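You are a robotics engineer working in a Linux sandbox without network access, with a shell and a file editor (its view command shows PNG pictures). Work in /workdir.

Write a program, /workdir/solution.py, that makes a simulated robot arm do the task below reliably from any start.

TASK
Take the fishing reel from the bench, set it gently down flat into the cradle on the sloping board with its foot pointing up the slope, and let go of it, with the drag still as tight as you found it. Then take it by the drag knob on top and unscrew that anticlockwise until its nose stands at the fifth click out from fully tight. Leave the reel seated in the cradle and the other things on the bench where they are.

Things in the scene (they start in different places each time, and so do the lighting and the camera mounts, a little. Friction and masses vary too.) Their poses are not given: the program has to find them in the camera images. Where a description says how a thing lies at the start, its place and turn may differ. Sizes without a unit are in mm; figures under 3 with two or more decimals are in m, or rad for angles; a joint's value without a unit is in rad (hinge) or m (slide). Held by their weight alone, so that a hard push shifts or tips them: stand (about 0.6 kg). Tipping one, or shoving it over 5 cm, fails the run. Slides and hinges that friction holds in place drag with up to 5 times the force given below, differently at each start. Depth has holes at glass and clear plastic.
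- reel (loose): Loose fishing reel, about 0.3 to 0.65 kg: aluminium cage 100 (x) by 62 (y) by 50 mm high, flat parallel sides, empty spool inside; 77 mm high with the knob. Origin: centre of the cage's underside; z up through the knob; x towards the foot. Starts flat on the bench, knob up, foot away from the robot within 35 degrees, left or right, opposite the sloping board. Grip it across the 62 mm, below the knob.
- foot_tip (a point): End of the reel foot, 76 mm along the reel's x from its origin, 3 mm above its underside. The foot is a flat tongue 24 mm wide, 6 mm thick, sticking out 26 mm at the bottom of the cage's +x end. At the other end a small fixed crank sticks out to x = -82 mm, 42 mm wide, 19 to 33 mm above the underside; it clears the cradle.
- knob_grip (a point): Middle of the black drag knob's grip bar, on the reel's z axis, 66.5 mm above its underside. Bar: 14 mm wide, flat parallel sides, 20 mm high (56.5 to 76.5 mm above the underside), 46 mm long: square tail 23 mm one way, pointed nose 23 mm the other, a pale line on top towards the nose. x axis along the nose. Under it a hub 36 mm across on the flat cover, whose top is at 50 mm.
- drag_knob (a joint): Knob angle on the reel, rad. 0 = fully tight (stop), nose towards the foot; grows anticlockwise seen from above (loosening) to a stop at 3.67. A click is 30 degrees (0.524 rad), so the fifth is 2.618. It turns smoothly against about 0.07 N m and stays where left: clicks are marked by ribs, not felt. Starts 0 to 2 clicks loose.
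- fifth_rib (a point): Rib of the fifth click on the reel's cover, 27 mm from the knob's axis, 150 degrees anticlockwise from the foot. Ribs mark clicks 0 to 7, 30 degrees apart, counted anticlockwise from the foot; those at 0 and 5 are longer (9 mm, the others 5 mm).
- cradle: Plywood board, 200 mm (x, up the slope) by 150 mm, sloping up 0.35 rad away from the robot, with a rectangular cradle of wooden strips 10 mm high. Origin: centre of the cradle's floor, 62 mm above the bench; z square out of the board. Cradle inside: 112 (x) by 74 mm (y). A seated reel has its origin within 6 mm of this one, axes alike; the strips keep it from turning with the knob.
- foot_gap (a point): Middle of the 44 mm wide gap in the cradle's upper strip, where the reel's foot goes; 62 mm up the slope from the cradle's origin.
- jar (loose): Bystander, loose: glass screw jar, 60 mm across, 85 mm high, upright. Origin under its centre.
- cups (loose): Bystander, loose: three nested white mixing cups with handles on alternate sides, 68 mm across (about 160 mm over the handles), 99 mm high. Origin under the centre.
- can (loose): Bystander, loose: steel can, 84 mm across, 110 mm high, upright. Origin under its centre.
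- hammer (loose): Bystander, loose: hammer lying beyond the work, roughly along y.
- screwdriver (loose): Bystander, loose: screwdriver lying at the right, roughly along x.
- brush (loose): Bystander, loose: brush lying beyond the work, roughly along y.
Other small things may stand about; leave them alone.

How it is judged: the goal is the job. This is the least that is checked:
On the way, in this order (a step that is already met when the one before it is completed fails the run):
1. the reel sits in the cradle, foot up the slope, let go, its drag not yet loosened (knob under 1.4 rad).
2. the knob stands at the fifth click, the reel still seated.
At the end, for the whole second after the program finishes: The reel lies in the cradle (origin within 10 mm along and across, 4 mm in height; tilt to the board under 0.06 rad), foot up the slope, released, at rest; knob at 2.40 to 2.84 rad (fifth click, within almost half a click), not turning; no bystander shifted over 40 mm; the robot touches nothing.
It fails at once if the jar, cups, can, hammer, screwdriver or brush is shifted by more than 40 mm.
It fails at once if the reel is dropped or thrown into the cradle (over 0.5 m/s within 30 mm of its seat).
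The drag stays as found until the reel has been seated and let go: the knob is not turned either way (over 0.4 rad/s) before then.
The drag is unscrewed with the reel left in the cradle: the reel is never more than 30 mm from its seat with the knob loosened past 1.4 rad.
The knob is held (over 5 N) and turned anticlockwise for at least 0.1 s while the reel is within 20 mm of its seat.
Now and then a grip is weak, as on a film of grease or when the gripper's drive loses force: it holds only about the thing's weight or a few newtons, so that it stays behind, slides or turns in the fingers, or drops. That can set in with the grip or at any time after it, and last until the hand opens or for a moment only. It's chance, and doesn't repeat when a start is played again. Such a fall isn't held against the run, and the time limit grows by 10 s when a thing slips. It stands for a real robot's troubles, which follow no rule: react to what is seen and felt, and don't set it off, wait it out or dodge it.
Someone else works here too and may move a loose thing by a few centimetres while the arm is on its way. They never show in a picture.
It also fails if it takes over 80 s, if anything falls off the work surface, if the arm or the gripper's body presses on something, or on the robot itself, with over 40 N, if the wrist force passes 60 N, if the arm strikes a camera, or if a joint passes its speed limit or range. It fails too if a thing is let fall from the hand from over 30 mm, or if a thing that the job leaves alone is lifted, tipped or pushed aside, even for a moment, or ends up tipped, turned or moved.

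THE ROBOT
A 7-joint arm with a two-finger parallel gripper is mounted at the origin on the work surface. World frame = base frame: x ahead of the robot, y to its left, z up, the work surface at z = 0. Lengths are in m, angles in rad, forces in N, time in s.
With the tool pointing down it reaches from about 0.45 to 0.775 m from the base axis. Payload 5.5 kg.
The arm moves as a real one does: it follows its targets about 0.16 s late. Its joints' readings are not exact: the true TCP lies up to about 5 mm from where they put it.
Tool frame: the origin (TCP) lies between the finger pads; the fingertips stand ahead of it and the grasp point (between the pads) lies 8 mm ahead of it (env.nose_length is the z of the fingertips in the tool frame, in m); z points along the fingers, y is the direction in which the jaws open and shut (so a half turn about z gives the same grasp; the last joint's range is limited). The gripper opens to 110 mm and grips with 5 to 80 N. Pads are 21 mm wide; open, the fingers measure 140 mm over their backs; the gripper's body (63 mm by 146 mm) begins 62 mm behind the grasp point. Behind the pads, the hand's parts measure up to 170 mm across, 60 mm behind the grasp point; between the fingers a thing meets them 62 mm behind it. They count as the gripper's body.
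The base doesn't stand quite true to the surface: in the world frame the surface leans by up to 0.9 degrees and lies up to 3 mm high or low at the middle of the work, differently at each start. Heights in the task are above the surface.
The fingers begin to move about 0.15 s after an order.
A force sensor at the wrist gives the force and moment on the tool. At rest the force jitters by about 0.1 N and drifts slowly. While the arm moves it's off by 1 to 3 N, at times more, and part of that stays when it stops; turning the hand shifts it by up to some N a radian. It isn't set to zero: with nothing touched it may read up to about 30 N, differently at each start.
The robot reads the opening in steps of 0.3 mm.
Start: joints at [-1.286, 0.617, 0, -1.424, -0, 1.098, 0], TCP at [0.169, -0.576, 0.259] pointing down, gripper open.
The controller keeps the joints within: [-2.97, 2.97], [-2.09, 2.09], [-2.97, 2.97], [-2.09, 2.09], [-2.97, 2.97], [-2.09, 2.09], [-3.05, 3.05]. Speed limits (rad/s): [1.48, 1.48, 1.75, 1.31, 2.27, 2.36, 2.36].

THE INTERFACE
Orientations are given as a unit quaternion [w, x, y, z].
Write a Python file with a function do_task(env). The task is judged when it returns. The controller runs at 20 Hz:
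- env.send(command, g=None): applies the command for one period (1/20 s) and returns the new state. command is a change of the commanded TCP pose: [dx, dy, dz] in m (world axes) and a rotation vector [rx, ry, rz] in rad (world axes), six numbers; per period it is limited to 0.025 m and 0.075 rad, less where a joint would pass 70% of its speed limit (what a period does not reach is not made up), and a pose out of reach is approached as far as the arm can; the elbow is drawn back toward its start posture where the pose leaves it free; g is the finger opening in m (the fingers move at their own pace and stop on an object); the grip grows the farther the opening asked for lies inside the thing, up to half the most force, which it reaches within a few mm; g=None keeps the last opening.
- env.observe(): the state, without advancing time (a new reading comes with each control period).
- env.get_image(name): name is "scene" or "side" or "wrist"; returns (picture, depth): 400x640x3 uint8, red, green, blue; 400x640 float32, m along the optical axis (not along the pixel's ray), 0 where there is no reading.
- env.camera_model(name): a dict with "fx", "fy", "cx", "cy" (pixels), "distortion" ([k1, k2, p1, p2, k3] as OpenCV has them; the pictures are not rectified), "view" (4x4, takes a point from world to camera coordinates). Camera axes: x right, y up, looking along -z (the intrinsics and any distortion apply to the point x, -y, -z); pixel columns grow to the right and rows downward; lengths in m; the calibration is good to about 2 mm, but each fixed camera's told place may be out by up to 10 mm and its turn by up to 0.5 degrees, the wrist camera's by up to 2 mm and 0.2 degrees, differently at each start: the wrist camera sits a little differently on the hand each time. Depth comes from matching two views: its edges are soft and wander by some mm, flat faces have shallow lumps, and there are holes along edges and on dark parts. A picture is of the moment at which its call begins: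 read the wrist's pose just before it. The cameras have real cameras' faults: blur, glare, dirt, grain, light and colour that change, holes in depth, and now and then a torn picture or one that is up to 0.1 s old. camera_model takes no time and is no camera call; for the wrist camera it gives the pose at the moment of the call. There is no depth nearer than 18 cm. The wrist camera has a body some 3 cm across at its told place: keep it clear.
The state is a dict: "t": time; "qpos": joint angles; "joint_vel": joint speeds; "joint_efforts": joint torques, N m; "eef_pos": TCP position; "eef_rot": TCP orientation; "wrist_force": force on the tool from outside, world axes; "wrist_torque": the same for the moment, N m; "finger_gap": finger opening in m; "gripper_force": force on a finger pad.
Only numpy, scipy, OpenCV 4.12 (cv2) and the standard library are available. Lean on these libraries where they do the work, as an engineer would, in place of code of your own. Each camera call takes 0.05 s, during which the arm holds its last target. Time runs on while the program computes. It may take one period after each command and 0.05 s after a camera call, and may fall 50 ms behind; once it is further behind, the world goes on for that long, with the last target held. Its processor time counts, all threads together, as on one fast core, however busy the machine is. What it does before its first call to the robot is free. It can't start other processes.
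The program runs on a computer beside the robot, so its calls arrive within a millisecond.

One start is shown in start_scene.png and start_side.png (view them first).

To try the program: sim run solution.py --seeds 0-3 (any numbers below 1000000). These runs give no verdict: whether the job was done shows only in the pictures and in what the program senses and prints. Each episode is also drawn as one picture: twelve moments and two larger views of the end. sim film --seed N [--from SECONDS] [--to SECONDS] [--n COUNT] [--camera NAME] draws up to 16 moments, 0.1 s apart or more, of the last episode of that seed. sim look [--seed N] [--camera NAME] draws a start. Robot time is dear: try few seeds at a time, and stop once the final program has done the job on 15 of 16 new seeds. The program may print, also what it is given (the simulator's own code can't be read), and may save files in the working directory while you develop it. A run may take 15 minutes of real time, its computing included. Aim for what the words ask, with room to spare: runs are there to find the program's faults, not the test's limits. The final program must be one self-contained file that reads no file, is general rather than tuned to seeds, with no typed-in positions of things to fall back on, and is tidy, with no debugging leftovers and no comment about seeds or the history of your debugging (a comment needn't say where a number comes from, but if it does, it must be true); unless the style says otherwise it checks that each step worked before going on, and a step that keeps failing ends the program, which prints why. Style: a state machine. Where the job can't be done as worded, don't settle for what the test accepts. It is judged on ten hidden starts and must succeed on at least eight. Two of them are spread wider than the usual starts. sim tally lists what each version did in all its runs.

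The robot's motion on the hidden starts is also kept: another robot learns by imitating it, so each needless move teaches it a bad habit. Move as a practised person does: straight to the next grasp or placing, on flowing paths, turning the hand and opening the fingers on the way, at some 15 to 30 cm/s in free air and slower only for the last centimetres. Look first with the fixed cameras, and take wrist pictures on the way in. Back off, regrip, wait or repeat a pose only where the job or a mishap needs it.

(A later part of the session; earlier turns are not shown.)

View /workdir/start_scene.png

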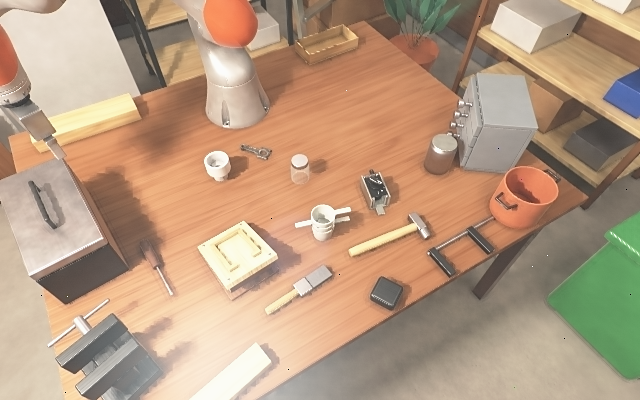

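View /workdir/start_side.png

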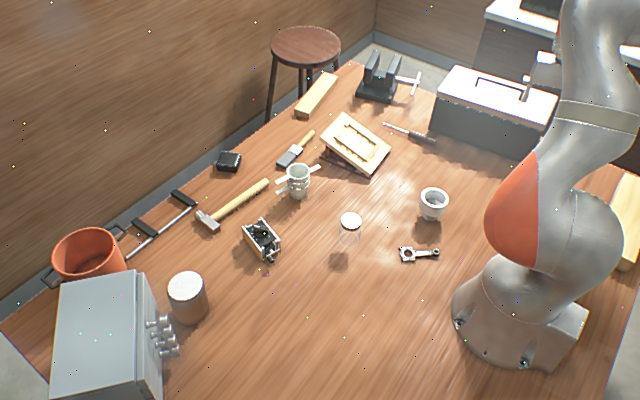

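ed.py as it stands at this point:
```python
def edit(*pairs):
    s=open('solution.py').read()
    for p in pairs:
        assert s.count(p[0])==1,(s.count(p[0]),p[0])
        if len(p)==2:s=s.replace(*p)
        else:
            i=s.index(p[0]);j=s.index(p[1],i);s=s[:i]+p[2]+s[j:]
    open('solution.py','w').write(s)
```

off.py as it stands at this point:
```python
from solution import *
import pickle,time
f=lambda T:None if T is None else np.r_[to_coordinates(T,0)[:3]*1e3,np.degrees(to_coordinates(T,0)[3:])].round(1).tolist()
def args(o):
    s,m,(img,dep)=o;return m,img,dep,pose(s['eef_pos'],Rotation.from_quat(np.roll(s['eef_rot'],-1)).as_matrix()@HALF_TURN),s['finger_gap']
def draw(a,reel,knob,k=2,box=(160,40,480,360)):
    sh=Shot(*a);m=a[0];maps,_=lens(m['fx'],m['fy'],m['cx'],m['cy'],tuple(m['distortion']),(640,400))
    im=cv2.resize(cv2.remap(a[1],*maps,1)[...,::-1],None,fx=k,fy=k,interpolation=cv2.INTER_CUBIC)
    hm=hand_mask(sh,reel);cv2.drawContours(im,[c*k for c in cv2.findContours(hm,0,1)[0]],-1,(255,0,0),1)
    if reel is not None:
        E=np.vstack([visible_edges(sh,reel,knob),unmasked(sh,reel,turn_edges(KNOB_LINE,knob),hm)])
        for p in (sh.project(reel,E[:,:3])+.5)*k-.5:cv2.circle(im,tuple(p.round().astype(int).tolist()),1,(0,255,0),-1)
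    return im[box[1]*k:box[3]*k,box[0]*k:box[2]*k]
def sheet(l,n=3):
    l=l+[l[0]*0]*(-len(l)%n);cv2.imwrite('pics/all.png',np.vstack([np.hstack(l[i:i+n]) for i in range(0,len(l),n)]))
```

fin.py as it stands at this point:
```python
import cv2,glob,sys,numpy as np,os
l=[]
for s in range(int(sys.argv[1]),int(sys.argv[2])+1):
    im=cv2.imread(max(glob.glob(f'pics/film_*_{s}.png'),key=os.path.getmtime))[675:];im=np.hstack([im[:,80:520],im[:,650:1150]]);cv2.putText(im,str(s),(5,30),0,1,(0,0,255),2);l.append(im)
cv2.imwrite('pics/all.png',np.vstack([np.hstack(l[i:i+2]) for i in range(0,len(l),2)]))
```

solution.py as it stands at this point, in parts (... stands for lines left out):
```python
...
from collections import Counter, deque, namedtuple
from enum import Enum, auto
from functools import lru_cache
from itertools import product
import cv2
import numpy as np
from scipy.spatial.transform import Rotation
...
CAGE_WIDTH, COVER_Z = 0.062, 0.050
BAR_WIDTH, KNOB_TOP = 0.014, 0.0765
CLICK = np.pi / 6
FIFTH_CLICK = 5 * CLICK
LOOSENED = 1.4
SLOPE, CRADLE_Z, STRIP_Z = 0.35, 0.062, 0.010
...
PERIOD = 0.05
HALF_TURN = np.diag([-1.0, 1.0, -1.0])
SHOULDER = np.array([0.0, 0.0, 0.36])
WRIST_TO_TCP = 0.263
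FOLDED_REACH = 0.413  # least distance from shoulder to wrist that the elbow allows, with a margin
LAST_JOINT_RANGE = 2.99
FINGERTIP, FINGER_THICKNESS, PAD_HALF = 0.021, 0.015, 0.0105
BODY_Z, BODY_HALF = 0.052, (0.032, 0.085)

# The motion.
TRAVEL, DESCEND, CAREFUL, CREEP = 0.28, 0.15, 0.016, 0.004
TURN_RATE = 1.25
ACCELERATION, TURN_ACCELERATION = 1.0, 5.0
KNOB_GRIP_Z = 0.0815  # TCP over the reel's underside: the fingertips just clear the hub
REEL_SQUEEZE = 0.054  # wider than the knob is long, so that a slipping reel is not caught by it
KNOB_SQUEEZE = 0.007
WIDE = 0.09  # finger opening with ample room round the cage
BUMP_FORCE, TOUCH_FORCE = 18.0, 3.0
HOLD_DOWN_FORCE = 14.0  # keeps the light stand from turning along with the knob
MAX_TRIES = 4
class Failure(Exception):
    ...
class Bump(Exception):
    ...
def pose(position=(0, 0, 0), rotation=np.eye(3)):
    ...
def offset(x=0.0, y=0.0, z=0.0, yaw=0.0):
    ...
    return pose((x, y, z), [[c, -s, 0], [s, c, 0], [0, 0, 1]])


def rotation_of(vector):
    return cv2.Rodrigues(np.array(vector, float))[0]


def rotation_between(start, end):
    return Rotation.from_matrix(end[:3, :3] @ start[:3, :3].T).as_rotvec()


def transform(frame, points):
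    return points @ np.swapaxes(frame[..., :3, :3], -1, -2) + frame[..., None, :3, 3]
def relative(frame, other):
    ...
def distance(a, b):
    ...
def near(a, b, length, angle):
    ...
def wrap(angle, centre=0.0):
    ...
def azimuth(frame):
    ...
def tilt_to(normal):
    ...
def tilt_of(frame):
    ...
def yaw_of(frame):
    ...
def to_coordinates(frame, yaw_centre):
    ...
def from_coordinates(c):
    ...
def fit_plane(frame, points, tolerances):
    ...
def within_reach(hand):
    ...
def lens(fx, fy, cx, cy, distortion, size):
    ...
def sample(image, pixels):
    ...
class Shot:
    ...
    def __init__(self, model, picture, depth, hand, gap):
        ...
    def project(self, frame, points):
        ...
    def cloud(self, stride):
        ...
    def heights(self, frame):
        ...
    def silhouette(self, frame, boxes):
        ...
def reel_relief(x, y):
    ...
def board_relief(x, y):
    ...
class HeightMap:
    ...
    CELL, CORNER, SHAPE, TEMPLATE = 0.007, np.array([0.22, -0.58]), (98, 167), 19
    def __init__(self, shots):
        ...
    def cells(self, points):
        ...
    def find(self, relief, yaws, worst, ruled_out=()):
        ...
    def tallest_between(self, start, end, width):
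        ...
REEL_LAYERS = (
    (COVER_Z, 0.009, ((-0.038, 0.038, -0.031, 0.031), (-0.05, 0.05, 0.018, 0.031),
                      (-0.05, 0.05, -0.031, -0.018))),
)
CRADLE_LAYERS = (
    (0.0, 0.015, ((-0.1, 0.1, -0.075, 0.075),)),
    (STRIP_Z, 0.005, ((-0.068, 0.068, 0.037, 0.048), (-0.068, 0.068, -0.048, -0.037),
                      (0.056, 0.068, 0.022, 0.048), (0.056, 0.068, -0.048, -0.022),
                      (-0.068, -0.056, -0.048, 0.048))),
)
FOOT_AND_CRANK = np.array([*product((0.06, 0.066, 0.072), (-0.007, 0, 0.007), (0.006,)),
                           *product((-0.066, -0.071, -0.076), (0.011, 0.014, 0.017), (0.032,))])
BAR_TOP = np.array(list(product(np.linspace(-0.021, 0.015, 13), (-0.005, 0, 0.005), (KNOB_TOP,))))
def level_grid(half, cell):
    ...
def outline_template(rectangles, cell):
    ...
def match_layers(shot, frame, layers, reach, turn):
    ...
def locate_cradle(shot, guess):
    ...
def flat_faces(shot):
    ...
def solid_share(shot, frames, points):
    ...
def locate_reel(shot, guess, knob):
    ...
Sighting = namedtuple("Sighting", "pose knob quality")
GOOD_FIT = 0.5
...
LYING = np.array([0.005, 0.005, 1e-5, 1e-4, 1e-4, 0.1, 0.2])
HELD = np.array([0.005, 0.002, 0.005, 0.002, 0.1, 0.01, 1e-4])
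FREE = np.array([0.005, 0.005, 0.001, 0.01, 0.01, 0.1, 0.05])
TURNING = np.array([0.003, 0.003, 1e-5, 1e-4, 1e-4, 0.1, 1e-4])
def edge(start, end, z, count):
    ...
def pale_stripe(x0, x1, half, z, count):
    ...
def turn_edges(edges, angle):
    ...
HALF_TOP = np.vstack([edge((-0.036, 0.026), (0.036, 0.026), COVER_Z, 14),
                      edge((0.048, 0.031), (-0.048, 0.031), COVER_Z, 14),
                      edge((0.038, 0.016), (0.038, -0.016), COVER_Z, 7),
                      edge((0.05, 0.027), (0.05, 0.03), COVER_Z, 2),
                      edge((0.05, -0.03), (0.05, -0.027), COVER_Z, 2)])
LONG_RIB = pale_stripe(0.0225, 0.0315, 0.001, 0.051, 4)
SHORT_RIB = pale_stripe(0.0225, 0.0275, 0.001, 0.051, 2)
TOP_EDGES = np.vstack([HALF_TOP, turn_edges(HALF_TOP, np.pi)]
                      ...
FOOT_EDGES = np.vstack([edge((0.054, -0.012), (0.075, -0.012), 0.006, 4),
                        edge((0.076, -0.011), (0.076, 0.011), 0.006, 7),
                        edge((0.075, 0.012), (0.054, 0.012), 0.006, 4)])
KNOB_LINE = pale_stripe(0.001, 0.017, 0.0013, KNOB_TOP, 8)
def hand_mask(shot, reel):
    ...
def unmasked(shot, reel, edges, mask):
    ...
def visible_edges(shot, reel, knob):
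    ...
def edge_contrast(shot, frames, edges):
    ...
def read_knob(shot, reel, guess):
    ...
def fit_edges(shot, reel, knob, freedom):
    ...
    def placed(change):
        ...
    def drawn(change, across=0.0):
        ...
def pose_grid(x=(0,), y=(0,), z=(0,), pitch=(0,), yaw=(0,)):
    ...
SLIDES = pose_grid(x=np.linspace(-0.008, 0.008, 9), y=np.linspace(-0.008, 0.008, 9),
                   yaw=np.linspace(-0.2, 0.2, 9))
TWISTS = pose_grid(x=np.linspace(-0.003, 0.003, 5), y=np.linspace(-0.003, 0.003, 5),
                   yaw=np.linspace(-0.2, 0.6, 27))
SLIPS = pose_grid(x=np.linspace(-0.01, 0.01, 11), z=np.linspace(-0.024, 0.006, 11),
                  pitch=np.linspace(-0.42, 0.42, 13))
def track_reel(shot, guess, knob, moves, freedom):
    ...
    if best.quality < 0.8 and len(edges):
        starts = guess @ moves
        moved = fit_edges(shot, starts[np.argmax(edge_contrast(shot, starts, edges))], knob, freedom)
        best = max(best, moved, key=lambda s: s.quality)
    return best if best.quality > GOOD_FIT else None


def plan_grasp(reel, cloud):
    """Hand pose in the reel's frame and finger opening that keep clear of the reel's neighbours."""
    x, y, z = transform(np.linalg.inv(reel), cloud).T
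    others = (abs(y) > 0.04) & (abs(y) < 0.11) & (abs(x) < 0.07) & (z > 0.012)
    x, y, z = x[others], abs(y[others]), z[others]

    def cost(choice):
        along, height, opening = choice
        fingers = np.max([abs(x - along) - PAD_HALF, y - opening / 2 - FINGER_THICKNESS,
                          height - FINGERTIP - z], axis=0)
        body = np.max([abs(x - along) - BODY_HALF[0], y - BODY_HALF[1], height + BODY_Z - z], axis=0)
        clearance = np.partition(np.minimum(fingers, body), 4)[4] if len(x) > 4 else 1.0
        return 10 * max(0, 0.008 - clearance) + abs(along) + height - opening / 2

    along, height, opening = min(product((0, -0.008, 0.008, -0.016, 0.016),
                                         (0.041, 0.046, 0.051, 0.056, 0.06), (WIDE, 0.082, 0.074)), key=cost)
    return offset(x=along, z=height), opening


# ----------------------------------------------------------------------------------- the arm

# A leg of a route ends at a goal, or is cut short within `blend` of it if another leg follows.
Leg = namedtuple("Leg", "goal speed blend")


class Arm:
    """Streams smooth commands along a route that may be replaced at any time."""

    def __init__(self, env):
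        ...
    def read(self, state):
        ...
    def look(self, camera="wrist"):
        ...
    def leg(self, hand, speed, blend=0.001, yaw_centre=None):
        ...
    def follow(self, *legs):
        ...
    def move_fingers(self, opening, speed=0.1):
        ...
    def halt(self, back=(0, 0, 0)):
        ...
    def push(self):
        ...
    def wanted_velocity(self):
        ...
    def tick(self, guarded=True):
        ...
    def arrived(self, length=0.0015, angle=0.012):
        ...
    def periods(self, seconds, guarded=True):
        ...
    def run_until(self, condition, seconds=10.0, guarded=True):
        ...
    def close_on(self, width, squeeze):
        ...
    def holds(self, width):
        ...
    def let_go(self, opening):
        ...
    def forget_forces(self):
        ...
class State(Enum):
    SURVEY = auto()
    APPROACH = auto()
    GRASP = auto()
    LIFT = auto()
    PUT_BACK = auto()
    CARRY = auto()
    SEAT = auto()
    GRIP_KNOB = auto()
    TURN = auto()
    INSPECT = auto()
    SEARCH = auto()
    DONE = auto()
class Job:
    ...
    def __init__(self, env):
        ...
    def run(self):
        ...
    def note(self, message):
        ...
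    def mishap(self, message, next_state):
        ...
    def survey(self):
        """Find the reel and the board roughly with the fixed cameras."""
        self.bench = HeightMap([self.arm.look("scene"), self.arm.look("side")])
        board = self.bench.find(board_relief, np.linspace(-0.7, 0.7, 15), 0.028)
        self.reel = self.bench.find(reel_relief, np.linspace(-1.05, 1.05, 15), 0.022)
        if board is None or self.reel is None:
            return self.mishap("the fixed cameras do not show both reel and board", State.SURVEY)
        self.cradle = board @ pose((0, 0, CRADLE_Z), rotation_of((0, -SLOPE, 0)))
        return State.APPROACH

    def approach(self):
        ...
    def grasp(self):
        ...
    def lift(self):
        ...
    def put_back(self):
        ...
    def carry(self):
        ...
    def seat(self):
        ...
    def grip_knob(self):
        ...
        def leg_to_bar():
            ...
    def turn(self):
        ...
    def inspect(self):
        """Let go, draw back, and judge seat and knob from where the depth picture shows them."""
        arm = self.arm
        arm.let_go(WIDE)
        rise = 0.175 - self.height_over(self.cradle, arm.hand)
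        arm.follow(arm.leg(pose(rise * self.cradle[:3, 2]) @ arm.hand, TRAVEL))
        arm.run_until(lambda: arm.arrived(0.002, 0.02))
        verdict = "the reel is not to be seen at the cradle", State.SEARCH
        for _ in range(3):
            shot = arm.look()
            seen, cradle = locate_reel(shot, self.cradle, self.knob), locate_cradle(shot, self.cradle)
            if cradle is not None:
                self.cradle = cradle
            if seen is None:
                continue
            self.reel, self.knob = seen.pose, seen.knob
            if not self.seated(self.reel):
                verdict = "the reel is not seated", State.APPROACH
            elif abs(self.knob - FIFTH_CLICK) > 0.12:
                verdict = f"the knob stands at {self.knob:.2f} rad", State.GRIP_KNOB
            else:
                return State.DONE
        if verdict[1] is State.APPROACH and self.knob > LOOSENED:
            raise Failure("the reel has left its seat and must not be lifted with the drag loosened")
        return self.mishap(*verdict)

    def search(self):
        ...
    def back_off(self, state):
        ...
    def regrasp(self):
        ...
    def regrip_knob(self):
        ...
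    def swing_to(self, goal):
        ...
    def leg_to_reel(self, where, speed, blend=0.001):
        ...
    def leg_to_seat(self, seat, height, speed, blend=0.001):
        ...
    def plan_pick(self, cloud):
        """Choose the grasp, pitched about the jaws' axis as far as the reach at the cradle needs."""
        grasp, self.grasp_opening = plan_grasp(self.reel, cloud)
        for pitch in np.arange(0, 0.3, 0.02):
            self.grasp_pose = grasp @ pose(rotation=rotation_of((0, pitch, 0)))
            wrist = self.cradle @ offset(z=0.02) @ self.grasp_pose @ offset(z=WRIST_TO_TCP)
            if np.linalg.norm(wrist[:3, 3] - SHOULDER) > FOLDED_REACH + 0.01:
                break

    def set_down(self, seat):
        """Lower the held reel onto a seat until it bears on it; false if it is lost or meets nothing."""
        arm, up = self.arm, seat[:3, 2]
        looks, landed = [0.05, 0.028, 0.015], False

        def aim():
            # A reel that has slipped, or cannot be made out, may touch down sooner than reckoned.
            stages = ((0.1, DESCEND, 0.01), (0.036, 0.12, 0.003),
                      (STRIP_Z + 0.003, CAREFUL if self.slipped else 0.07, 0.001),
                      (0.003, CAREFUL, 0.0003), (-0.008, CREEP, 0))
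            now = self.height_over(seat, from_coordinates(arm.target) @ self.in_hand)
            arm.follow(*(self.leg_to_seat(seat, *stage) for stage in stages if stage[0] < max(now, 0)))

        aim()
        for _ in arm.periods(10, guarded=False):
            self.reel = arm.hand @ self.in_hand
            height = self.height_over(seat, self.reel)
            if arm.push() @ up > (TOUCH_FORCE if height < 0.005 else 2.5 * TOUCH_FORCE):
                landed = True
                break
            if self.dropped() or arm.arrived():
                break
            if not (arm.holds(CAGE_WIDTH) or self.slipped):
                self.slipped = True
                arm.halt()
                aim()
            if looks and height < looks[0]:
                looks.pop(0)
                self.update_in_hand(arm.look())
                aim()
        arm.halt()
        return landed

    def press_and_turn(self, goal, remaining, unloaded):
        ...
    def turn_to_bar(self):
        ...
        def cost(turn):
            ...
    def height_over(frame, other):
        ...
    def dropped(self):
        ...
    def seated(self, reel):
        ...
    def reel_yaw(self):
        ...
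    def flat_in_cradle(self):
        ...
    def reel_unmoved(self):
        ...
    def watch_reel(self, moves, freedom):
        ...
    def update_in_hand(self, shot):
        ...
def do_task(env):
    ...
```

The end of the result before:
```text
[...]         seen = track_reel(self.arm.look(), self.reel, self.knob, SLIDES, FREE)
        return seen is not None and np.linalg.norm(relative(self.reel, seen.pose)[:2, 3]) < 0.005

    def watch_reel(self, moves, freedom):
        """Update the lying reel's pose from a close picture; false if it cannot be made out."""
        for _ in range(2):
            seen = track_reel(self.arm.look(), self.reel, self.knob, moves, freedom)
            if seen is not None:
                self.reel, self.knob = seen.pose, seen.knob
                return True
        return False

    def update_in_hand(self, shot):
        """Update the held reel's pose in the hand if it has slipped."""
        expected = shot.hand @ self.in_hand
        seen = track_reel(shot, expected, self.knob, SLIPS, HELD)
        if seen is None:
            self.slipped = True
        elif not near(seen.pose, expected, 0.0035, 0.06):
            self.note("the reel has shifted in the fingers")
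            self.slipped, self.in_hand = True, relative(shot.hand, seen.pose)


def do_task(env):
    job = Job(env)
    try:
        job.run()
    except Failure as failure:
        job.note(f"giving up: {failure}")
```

```bash
cd /workdir; cat > e8.py <<'E'
from ed import edit
edit(
('def plan_grasp(reel, cloud):','\n\n# ----------------------------------------------------------------------------------- the arm','''def pitched(along, height, pitch):
    return pose((along, 0, height), rotation_of((0, pitch, 0)))


def plan_grasp(reel, cloud, pitch):
    """Hand pose in the reel's frame and finger opening that keep clear of the reel's neighbours."""
    local = transform(np.linalg.inv(reel), cloud)
    beside = (abs(local[:, 0]) < 0.08) & (abs(local[:, 1]) > 0.04) & (abs(local[:, 1]) < 0.11)
    others = local[beside & (local[:, 2] > 0.012)]

    def cost(choice):
        along, height, opening = choice
        x, y, z = transform(np.linalg.inv(pitched(along, height, pitch)), others).T
        fingers = np.max([abs(x) - PAD_HALF, abs(y) - opening / 2 - FINGER_THICKNESS, -FINGERTIP - z], axis=0)
        body = np.max([abs(x) - BODY_HALF[0], abs(y) - BODY_HALF[1], BODY_Z - z], axis=0)
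        # The four nearest points are put down to stray readings.
        clearance = np.partition(np.minimum(fingers, body), 4)[4] if len(others) > 4 else 1.0
        return 10 * max(0, 0.008 - clearance) + abs(along) + height - opening / 2

    choices = product((0, -0.008, 0.008, -0.016, 0.016), np.linspace(REEL_GRIP_Z, 0.06, 5), (WIDE, 0.082, 0.074))
    along, height, opening = min(choices, key=cost)
    return pitched(along, height, pitch), opening
'''),
('        grasp, self.grasp_opening = plan_grasp','\n    def set_down','''        for pitch in np.arange(0, 0.3, 0.02):
            wrist = self.cradle @ pitched(0, REEL_GRIP_Z + 0.02, pitch) @ offset(z=WRIST_TO_TCP)
            if np.linalg.norm(wrist[:3, 3] - SHOULDER) > FOLDED_REACH + 0.01:
                break
        self.grasp_pose, self.grasp_opening = plan_grasp(self.reel, cloud, pitch)
'''),
('KNOB_GRIP_Z = 0.0815  # TCP over the reel\'s underside: the','REEL_GRIP_Z = 0.041  # TCP over the reel\'s underside\nKNOB_GRIP_Z = 0.0815  # likewise: the'),
('board @ pose((0, 0, CRADLE_Z), rotation_of((0, -SLOPE, 0)))','board @ pitched(0, CRADLE_Z, -SLOPE)'),
('''        if verdict[1] is State.APPROACH and self.knob > LOOSENED:
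            raise Failure("the reel has left its seat and must not be lifted with the drag loosened")
''','''        if verdict[1] is not State.GRIP_KNOB and self.knob > LOOSENED:
            raise Failure(f"{verdict[0]}, and must not be lifted with the drag loosened")
'''),
('''def pitched(along, height, pitch):
    return pose((along, 0, height), rotation_of((0, pitch, 0)))


''',''),
('def rotation_between(','''def pitched(along, height, pitch):
    return pose((along, 0, height), rotation_of((0, pitch, 0)))


def rotation_between('''),
)
E
python3 e8.py; python3 -c "
from off import *
L=pickle.load(open('data/r107.pkl','rb'));R=L['fits'][1][3][0];c=np.vstack([Shot(*L['shots'][n]).cloud(3) for n in (2,3)])
for p in (0,.12):t=time.time();g=plan_grasp(R,c,p);print(f(g[0]),g[1],time.time()-t)
print(f(plan_grasp(R,c[:0],0)[0]))" && sim run solution.py --seeds 200-207 | sed 's/peaks (.*limit)//' | grep -v -e drawn -e printed:; python3 fin.py 200 207
```

View /workdir/pics/all.png

```text
[0.0, 0.0, 55.2, -0.0, 0.0, 0.0] 0.09 0.007659912109375
[0.0, 0.0, 60.0, -0.0, 6.9, 0.0] 0.09 0.0072820186614990234
[0.0, 0.0, 41.0, -0.0, 0.0, 0.0]
seed 200: ran (17.12 s, 0.07 s of it while the program computed)
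  : {'wrist_N': 18.96, 'joint_speed': 0.44}
     15.8 s  done: the reel is seated and its knob stands at 2.62 rad
seed 201: ran (18.25 s)
  : {'wrist_N': 13.86, 'joint_speed': 0.58}
     16.9 s  done: the reel is seated and its knob stands at 2.59 rad
seed 202: ran (17.97 s, 0.07 s of it while the program computed)
  : {'wrist_N': 13.75, 'joint_speed': 0.59}
     16.6 s  done: the reel is seated and its knob stands at 2.51 rad
seed 203: ran (19.36 s, 0.06 s of it while the program computed)
  : {'wrist_N': 14.21, 'joint_speed': 0.66}; upsets: ['reel was moved 23 mm at 4.1 s']
     18.0 s  done: the reel is seated and its knob stands at 2.58 rad
seed 204: ran (19.92 s, 0.12 s of it while the program computed)
  : {'wrist_N': 26.68, 'joint_speed': 0.66}
     18.6 s  done: the reel is seated and its knob stands at 2.61 rad
seed 205: ran (17.45 s)
  : {'wrist_N': 15.72, 'joint_speed': 0.44}; upsets: ['reel was moved 21 mm at 3.3 s']
     16.1 s  done: the reel is seated and its knob stands at 2.62 rad
seed 206: ran (19.07 s, 0.07 s of it while the program computed)
  : {'wrist_N': 18.75, 'joint_speed': 0.49}; upsets: ['reel was moved 22 mm at 4.0 s']
     17.7 s  done: the reel is seated and its knob stands at 2.60 rad
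seed 207: ran (18.62 s, 0.07 s of it while the program computed)
  : {'wrist_N': 18.54, 'joint_speed': 0.49}; upsets: ['reel was moved 16 mm at 2.9 s']
     17.3 s  done: the reel is seated and its knob stands at 2.61 rad
8 run
```

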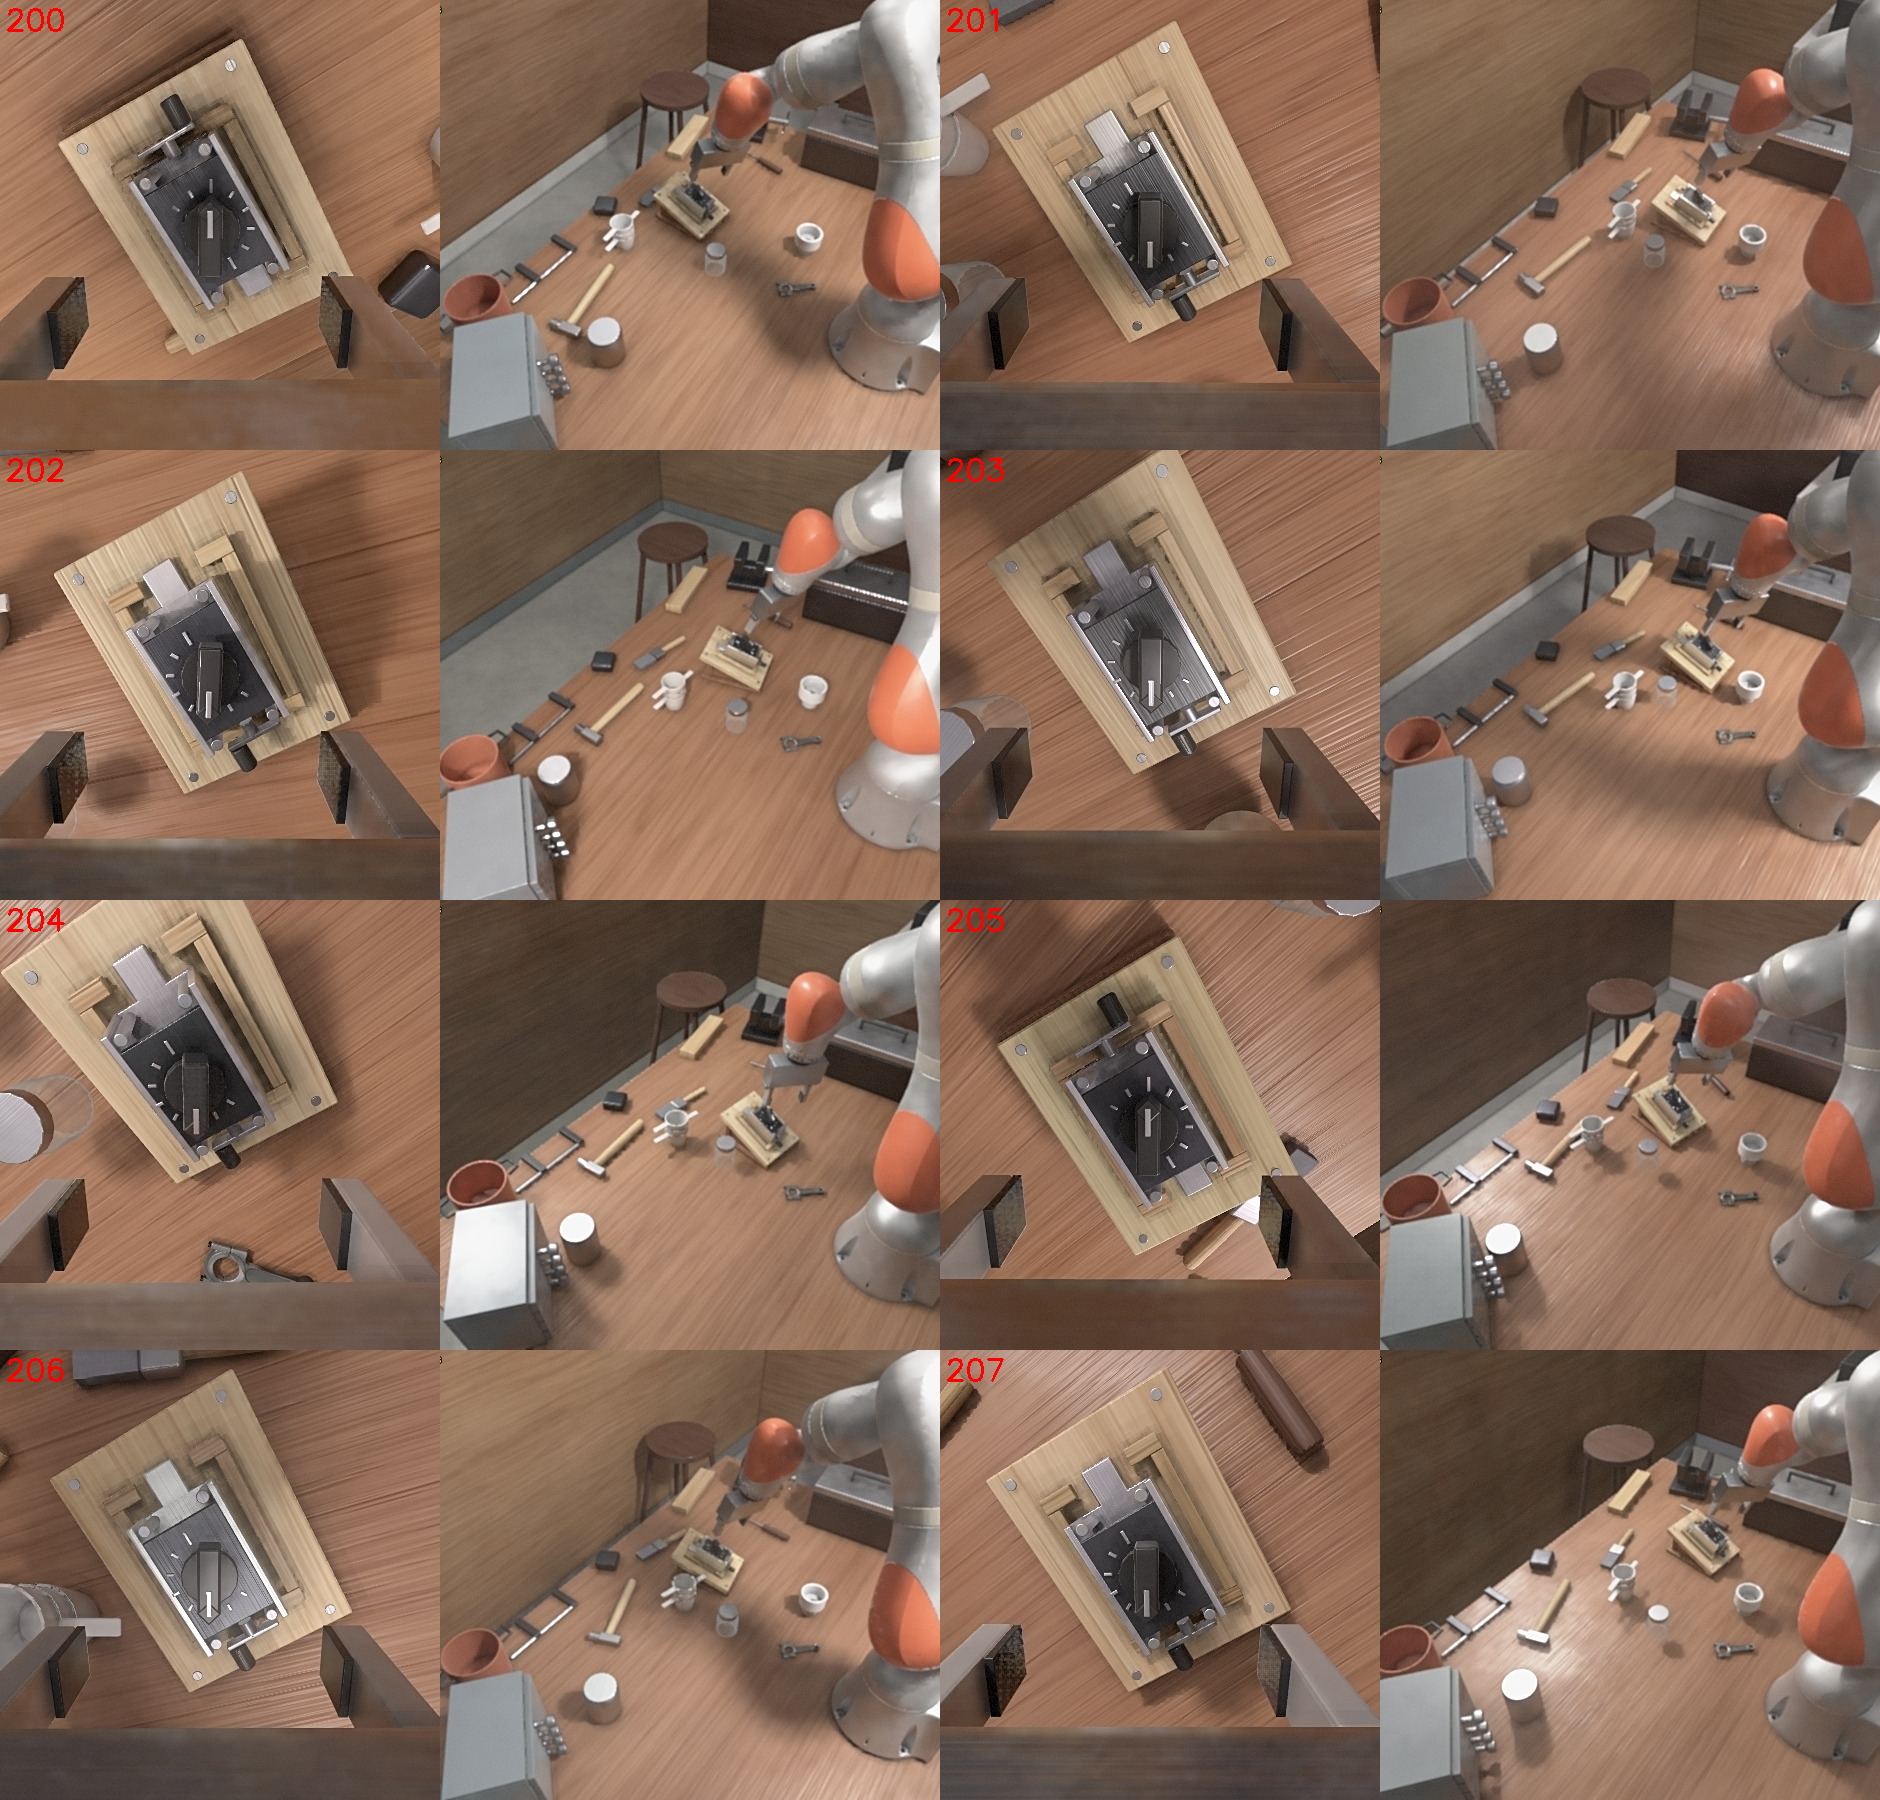

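```bash
cd /workdir; sim run solution.py --seeds 208-215 | sed 's/peaks (.*limit)//' | grep -v -e drawn -e printed:; python3 fin.py 208 215; sim tally | tail -30
```

View /workdir/pics/all.png

```text
seed 208: ran (20.55 s, 0.1 s of it while the program computed)
  : {'wrist_N': 19.9, 'joint_speed': 0.48}
     19.2 s  done: the reel is seated and its knob stands at 2.56 rad
seed 209: ran (16.05 s)
  : {'wrist_N': 20.3, 'joint_speed': 0.44}
     14.7 s  done: the reel is seated and its knob stands at 2.67 rad
seed 210: ran (16.2 s)
  : {'wrist_N': 26.62, 'joint_speed': 0.66}; upsets: ['reel was moved 23 mm at 1.3 s']
     14.8 s  done: the reel is seated and its knob stands at 2.64 rad
seed 211: ran (16.08 s, 0.08 s of it while the program computed)
  : {'wrist_N': 20.45, 'joint_speed': 0.44}; upsets: ['reel was moved 22 mm at 2.3 s']
     14.7 s  done: the reel is seated and its knob stands at 2.61 rad
seed 212: ran (16.48 s, 0.08 s of it while the program computed)
  : {'wrist_N': 34.14, 'joint_speed': 0.61}
     15.1 s  done: the reel is seated and its knob stands at 2.55 rad
seed 213: ran (19.97 s, 0.07 s of it while the program computed)
  : {'wrist_N': 17.54, 'joint_speed': 0.6}
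     18.6 s  done: the reel is seated and its knob stands at 2.60 rad
seed 214: ran (17.57 s, 0.07 s of it while the program computed)
  : {'wrist_N': 16.79, 'joint_speed': 0.42}; upsets: ['reel was moved 24 mm at 3.3 s']
     16.2 s  done: the reel is seated and its knob stands at 2.60 rad
seed 215: ran (19.32 s, 0.07 s of it while the program computed)
  : {'wrist_N': 22.22, 'joint_speed': 0.46}; upsets: ['reel was moved 25 mm at 3.3 s']
     18.0 s  done: the reel is seated and its knob stands at 2.59 rad
8 run
versions 1-5: 12 runs
version 6, dbg.py: 4 runs, on seeds 0,4,6-7; peak wrist force 30 N, highest fall 0 mm, largest shift of a thing to be left alone 1 mm
version 7, dbg.py: 5 runs, on seeds 4,8-11; peak wrist force 32 N, highest fall 0 mm, largest shift of a thing to be left alone 0 mm
version 8, dbg.py: 6 runs, on seeds 12-17; peak wrist force 28 N, highest fall 0 mm, largest shift of a thing to be left alone 0 mm
version 9, dbg.py: 1 runs, on seeds 12; peak wrist force 20 N, highest fall 0 mm, largest shift of a thing to be left alone 0 mm
version 10, dbg.py: 1 runs, on seeds 13; peak wrist force 21 N, highest fall 116 mm, largest shift of a thing to be left alone 0 mm
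version 11, dbg.py: 1 runs, on seeds 14; peak wrist force 20 N, highest fall 0 mm, largest shift of a thing to be left alone 0 mm
version 12, dbg.py: 1 runs, on seeds 16; peak wrist force 49 N, highest fall 9 mm, largest shift of a thing to be left alone 0 mm
version 13, dbg.py: 1 runs, on seeds 15; peak wrist force 20 N, highest fall 0 mm, largest shift of a thing to be left alone 0 mm
version 14, solution.py: 8 runs, on seeds 100-107; peak wrist force 30 N, highest fall 0 mm, largest shift of a thing to be left alone 0 mm
version 15, dbg.py: 1 runs, on seeds 107; peak wrist force 2 N, highest fall 0 mm, largest shift of a thing to be left alone 0 mm
version 16, dbg.py: 1 runs, on seeds 107; peak wrist force 19 N, highest fall 0 mm, largest shift of a thing to be left alone 0 mm
version 17, solution.py as it stands: 16 runs, on seeds 200-215; peak wrist force 34 N, highest fall 0 mm, largest shift of a thing to be left alone 2 mm
```

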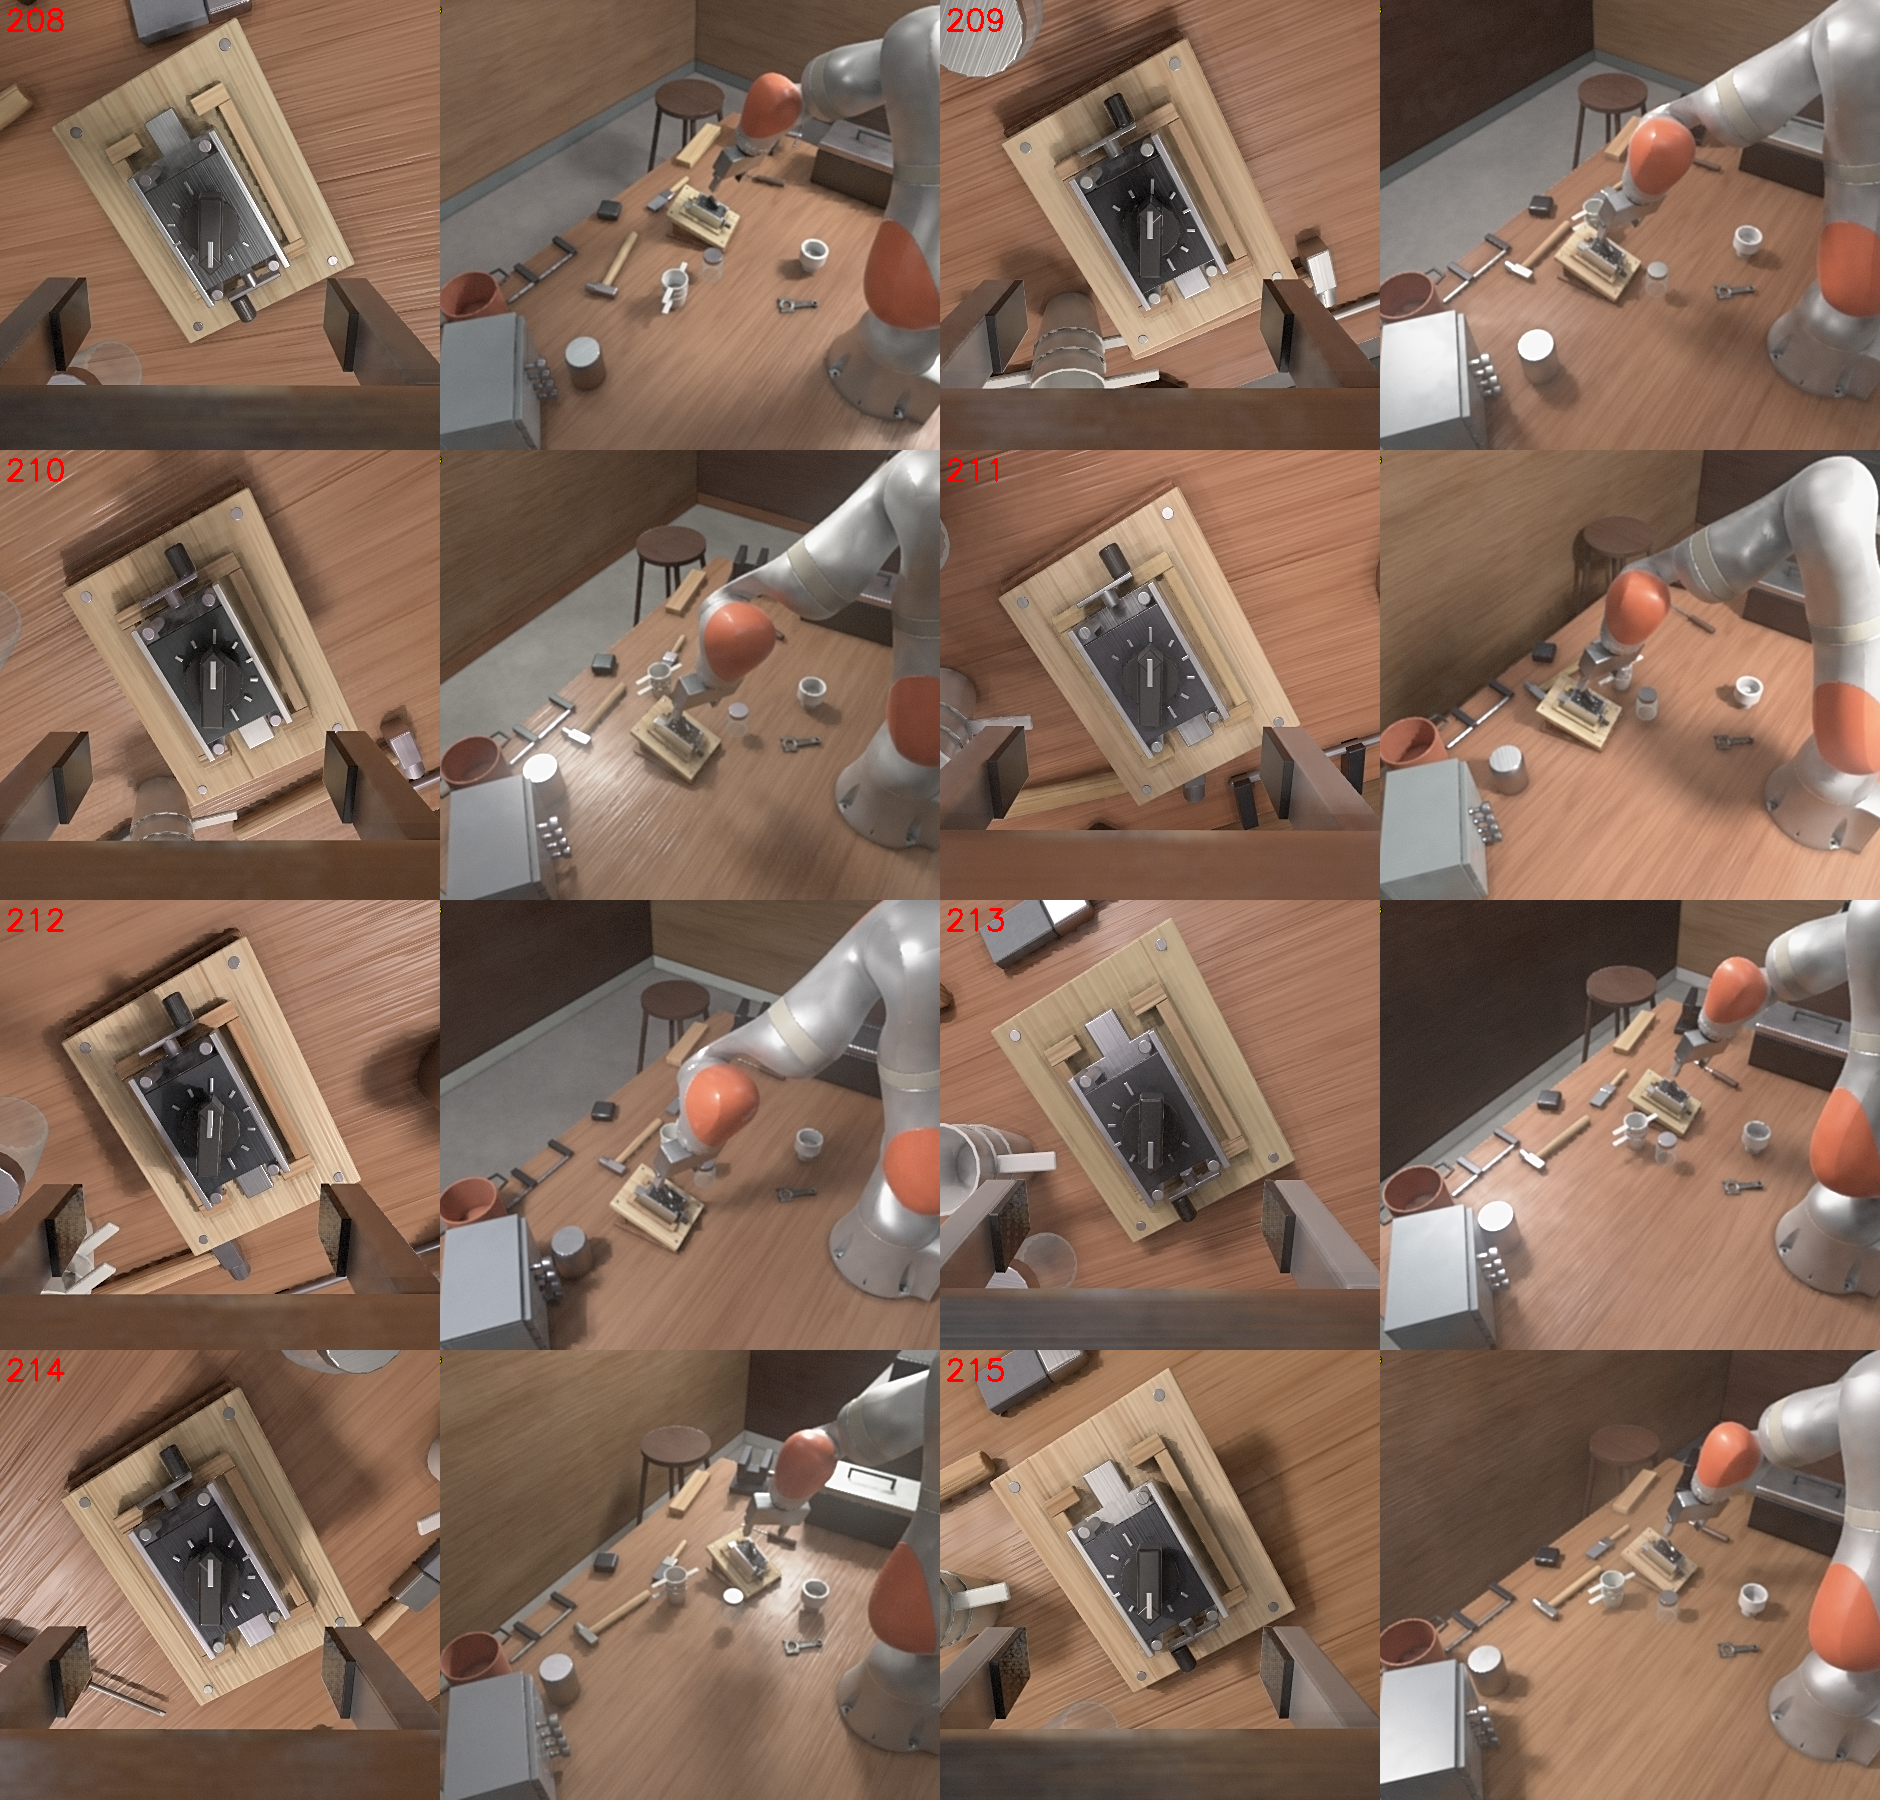

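```bash
cd /workdir; mkdir -p scratch; for f in *.py; do [ $f = solution.py ] || mv $f scratch/; done; mv data scratch/; python3 -c "import solution"; rm -rf __pycache__; grep -niE 'seed|debug|pickle|open\(|todo' solution.py; grep -E '^(import|from)' solution.py; wc -l solution.py; sim tally | tail -1; ls
```

```text
from collections import Counter, deque, namedtuple
from enum import Enum, auto
from functools import lru_cache
from itertools import product
import cv2
import numpy as np
from scipy.spatial.transform import Rotation
1141 solution.py
version 17, solution.py as it stands: 16 runs, on seeds 200-215; peak wrist force 34 N, highest fall 0 mm, largest shift of a thing to be left alone 2 mm
pics
scratch
solution.py
start_scene.png
start_side.png
```

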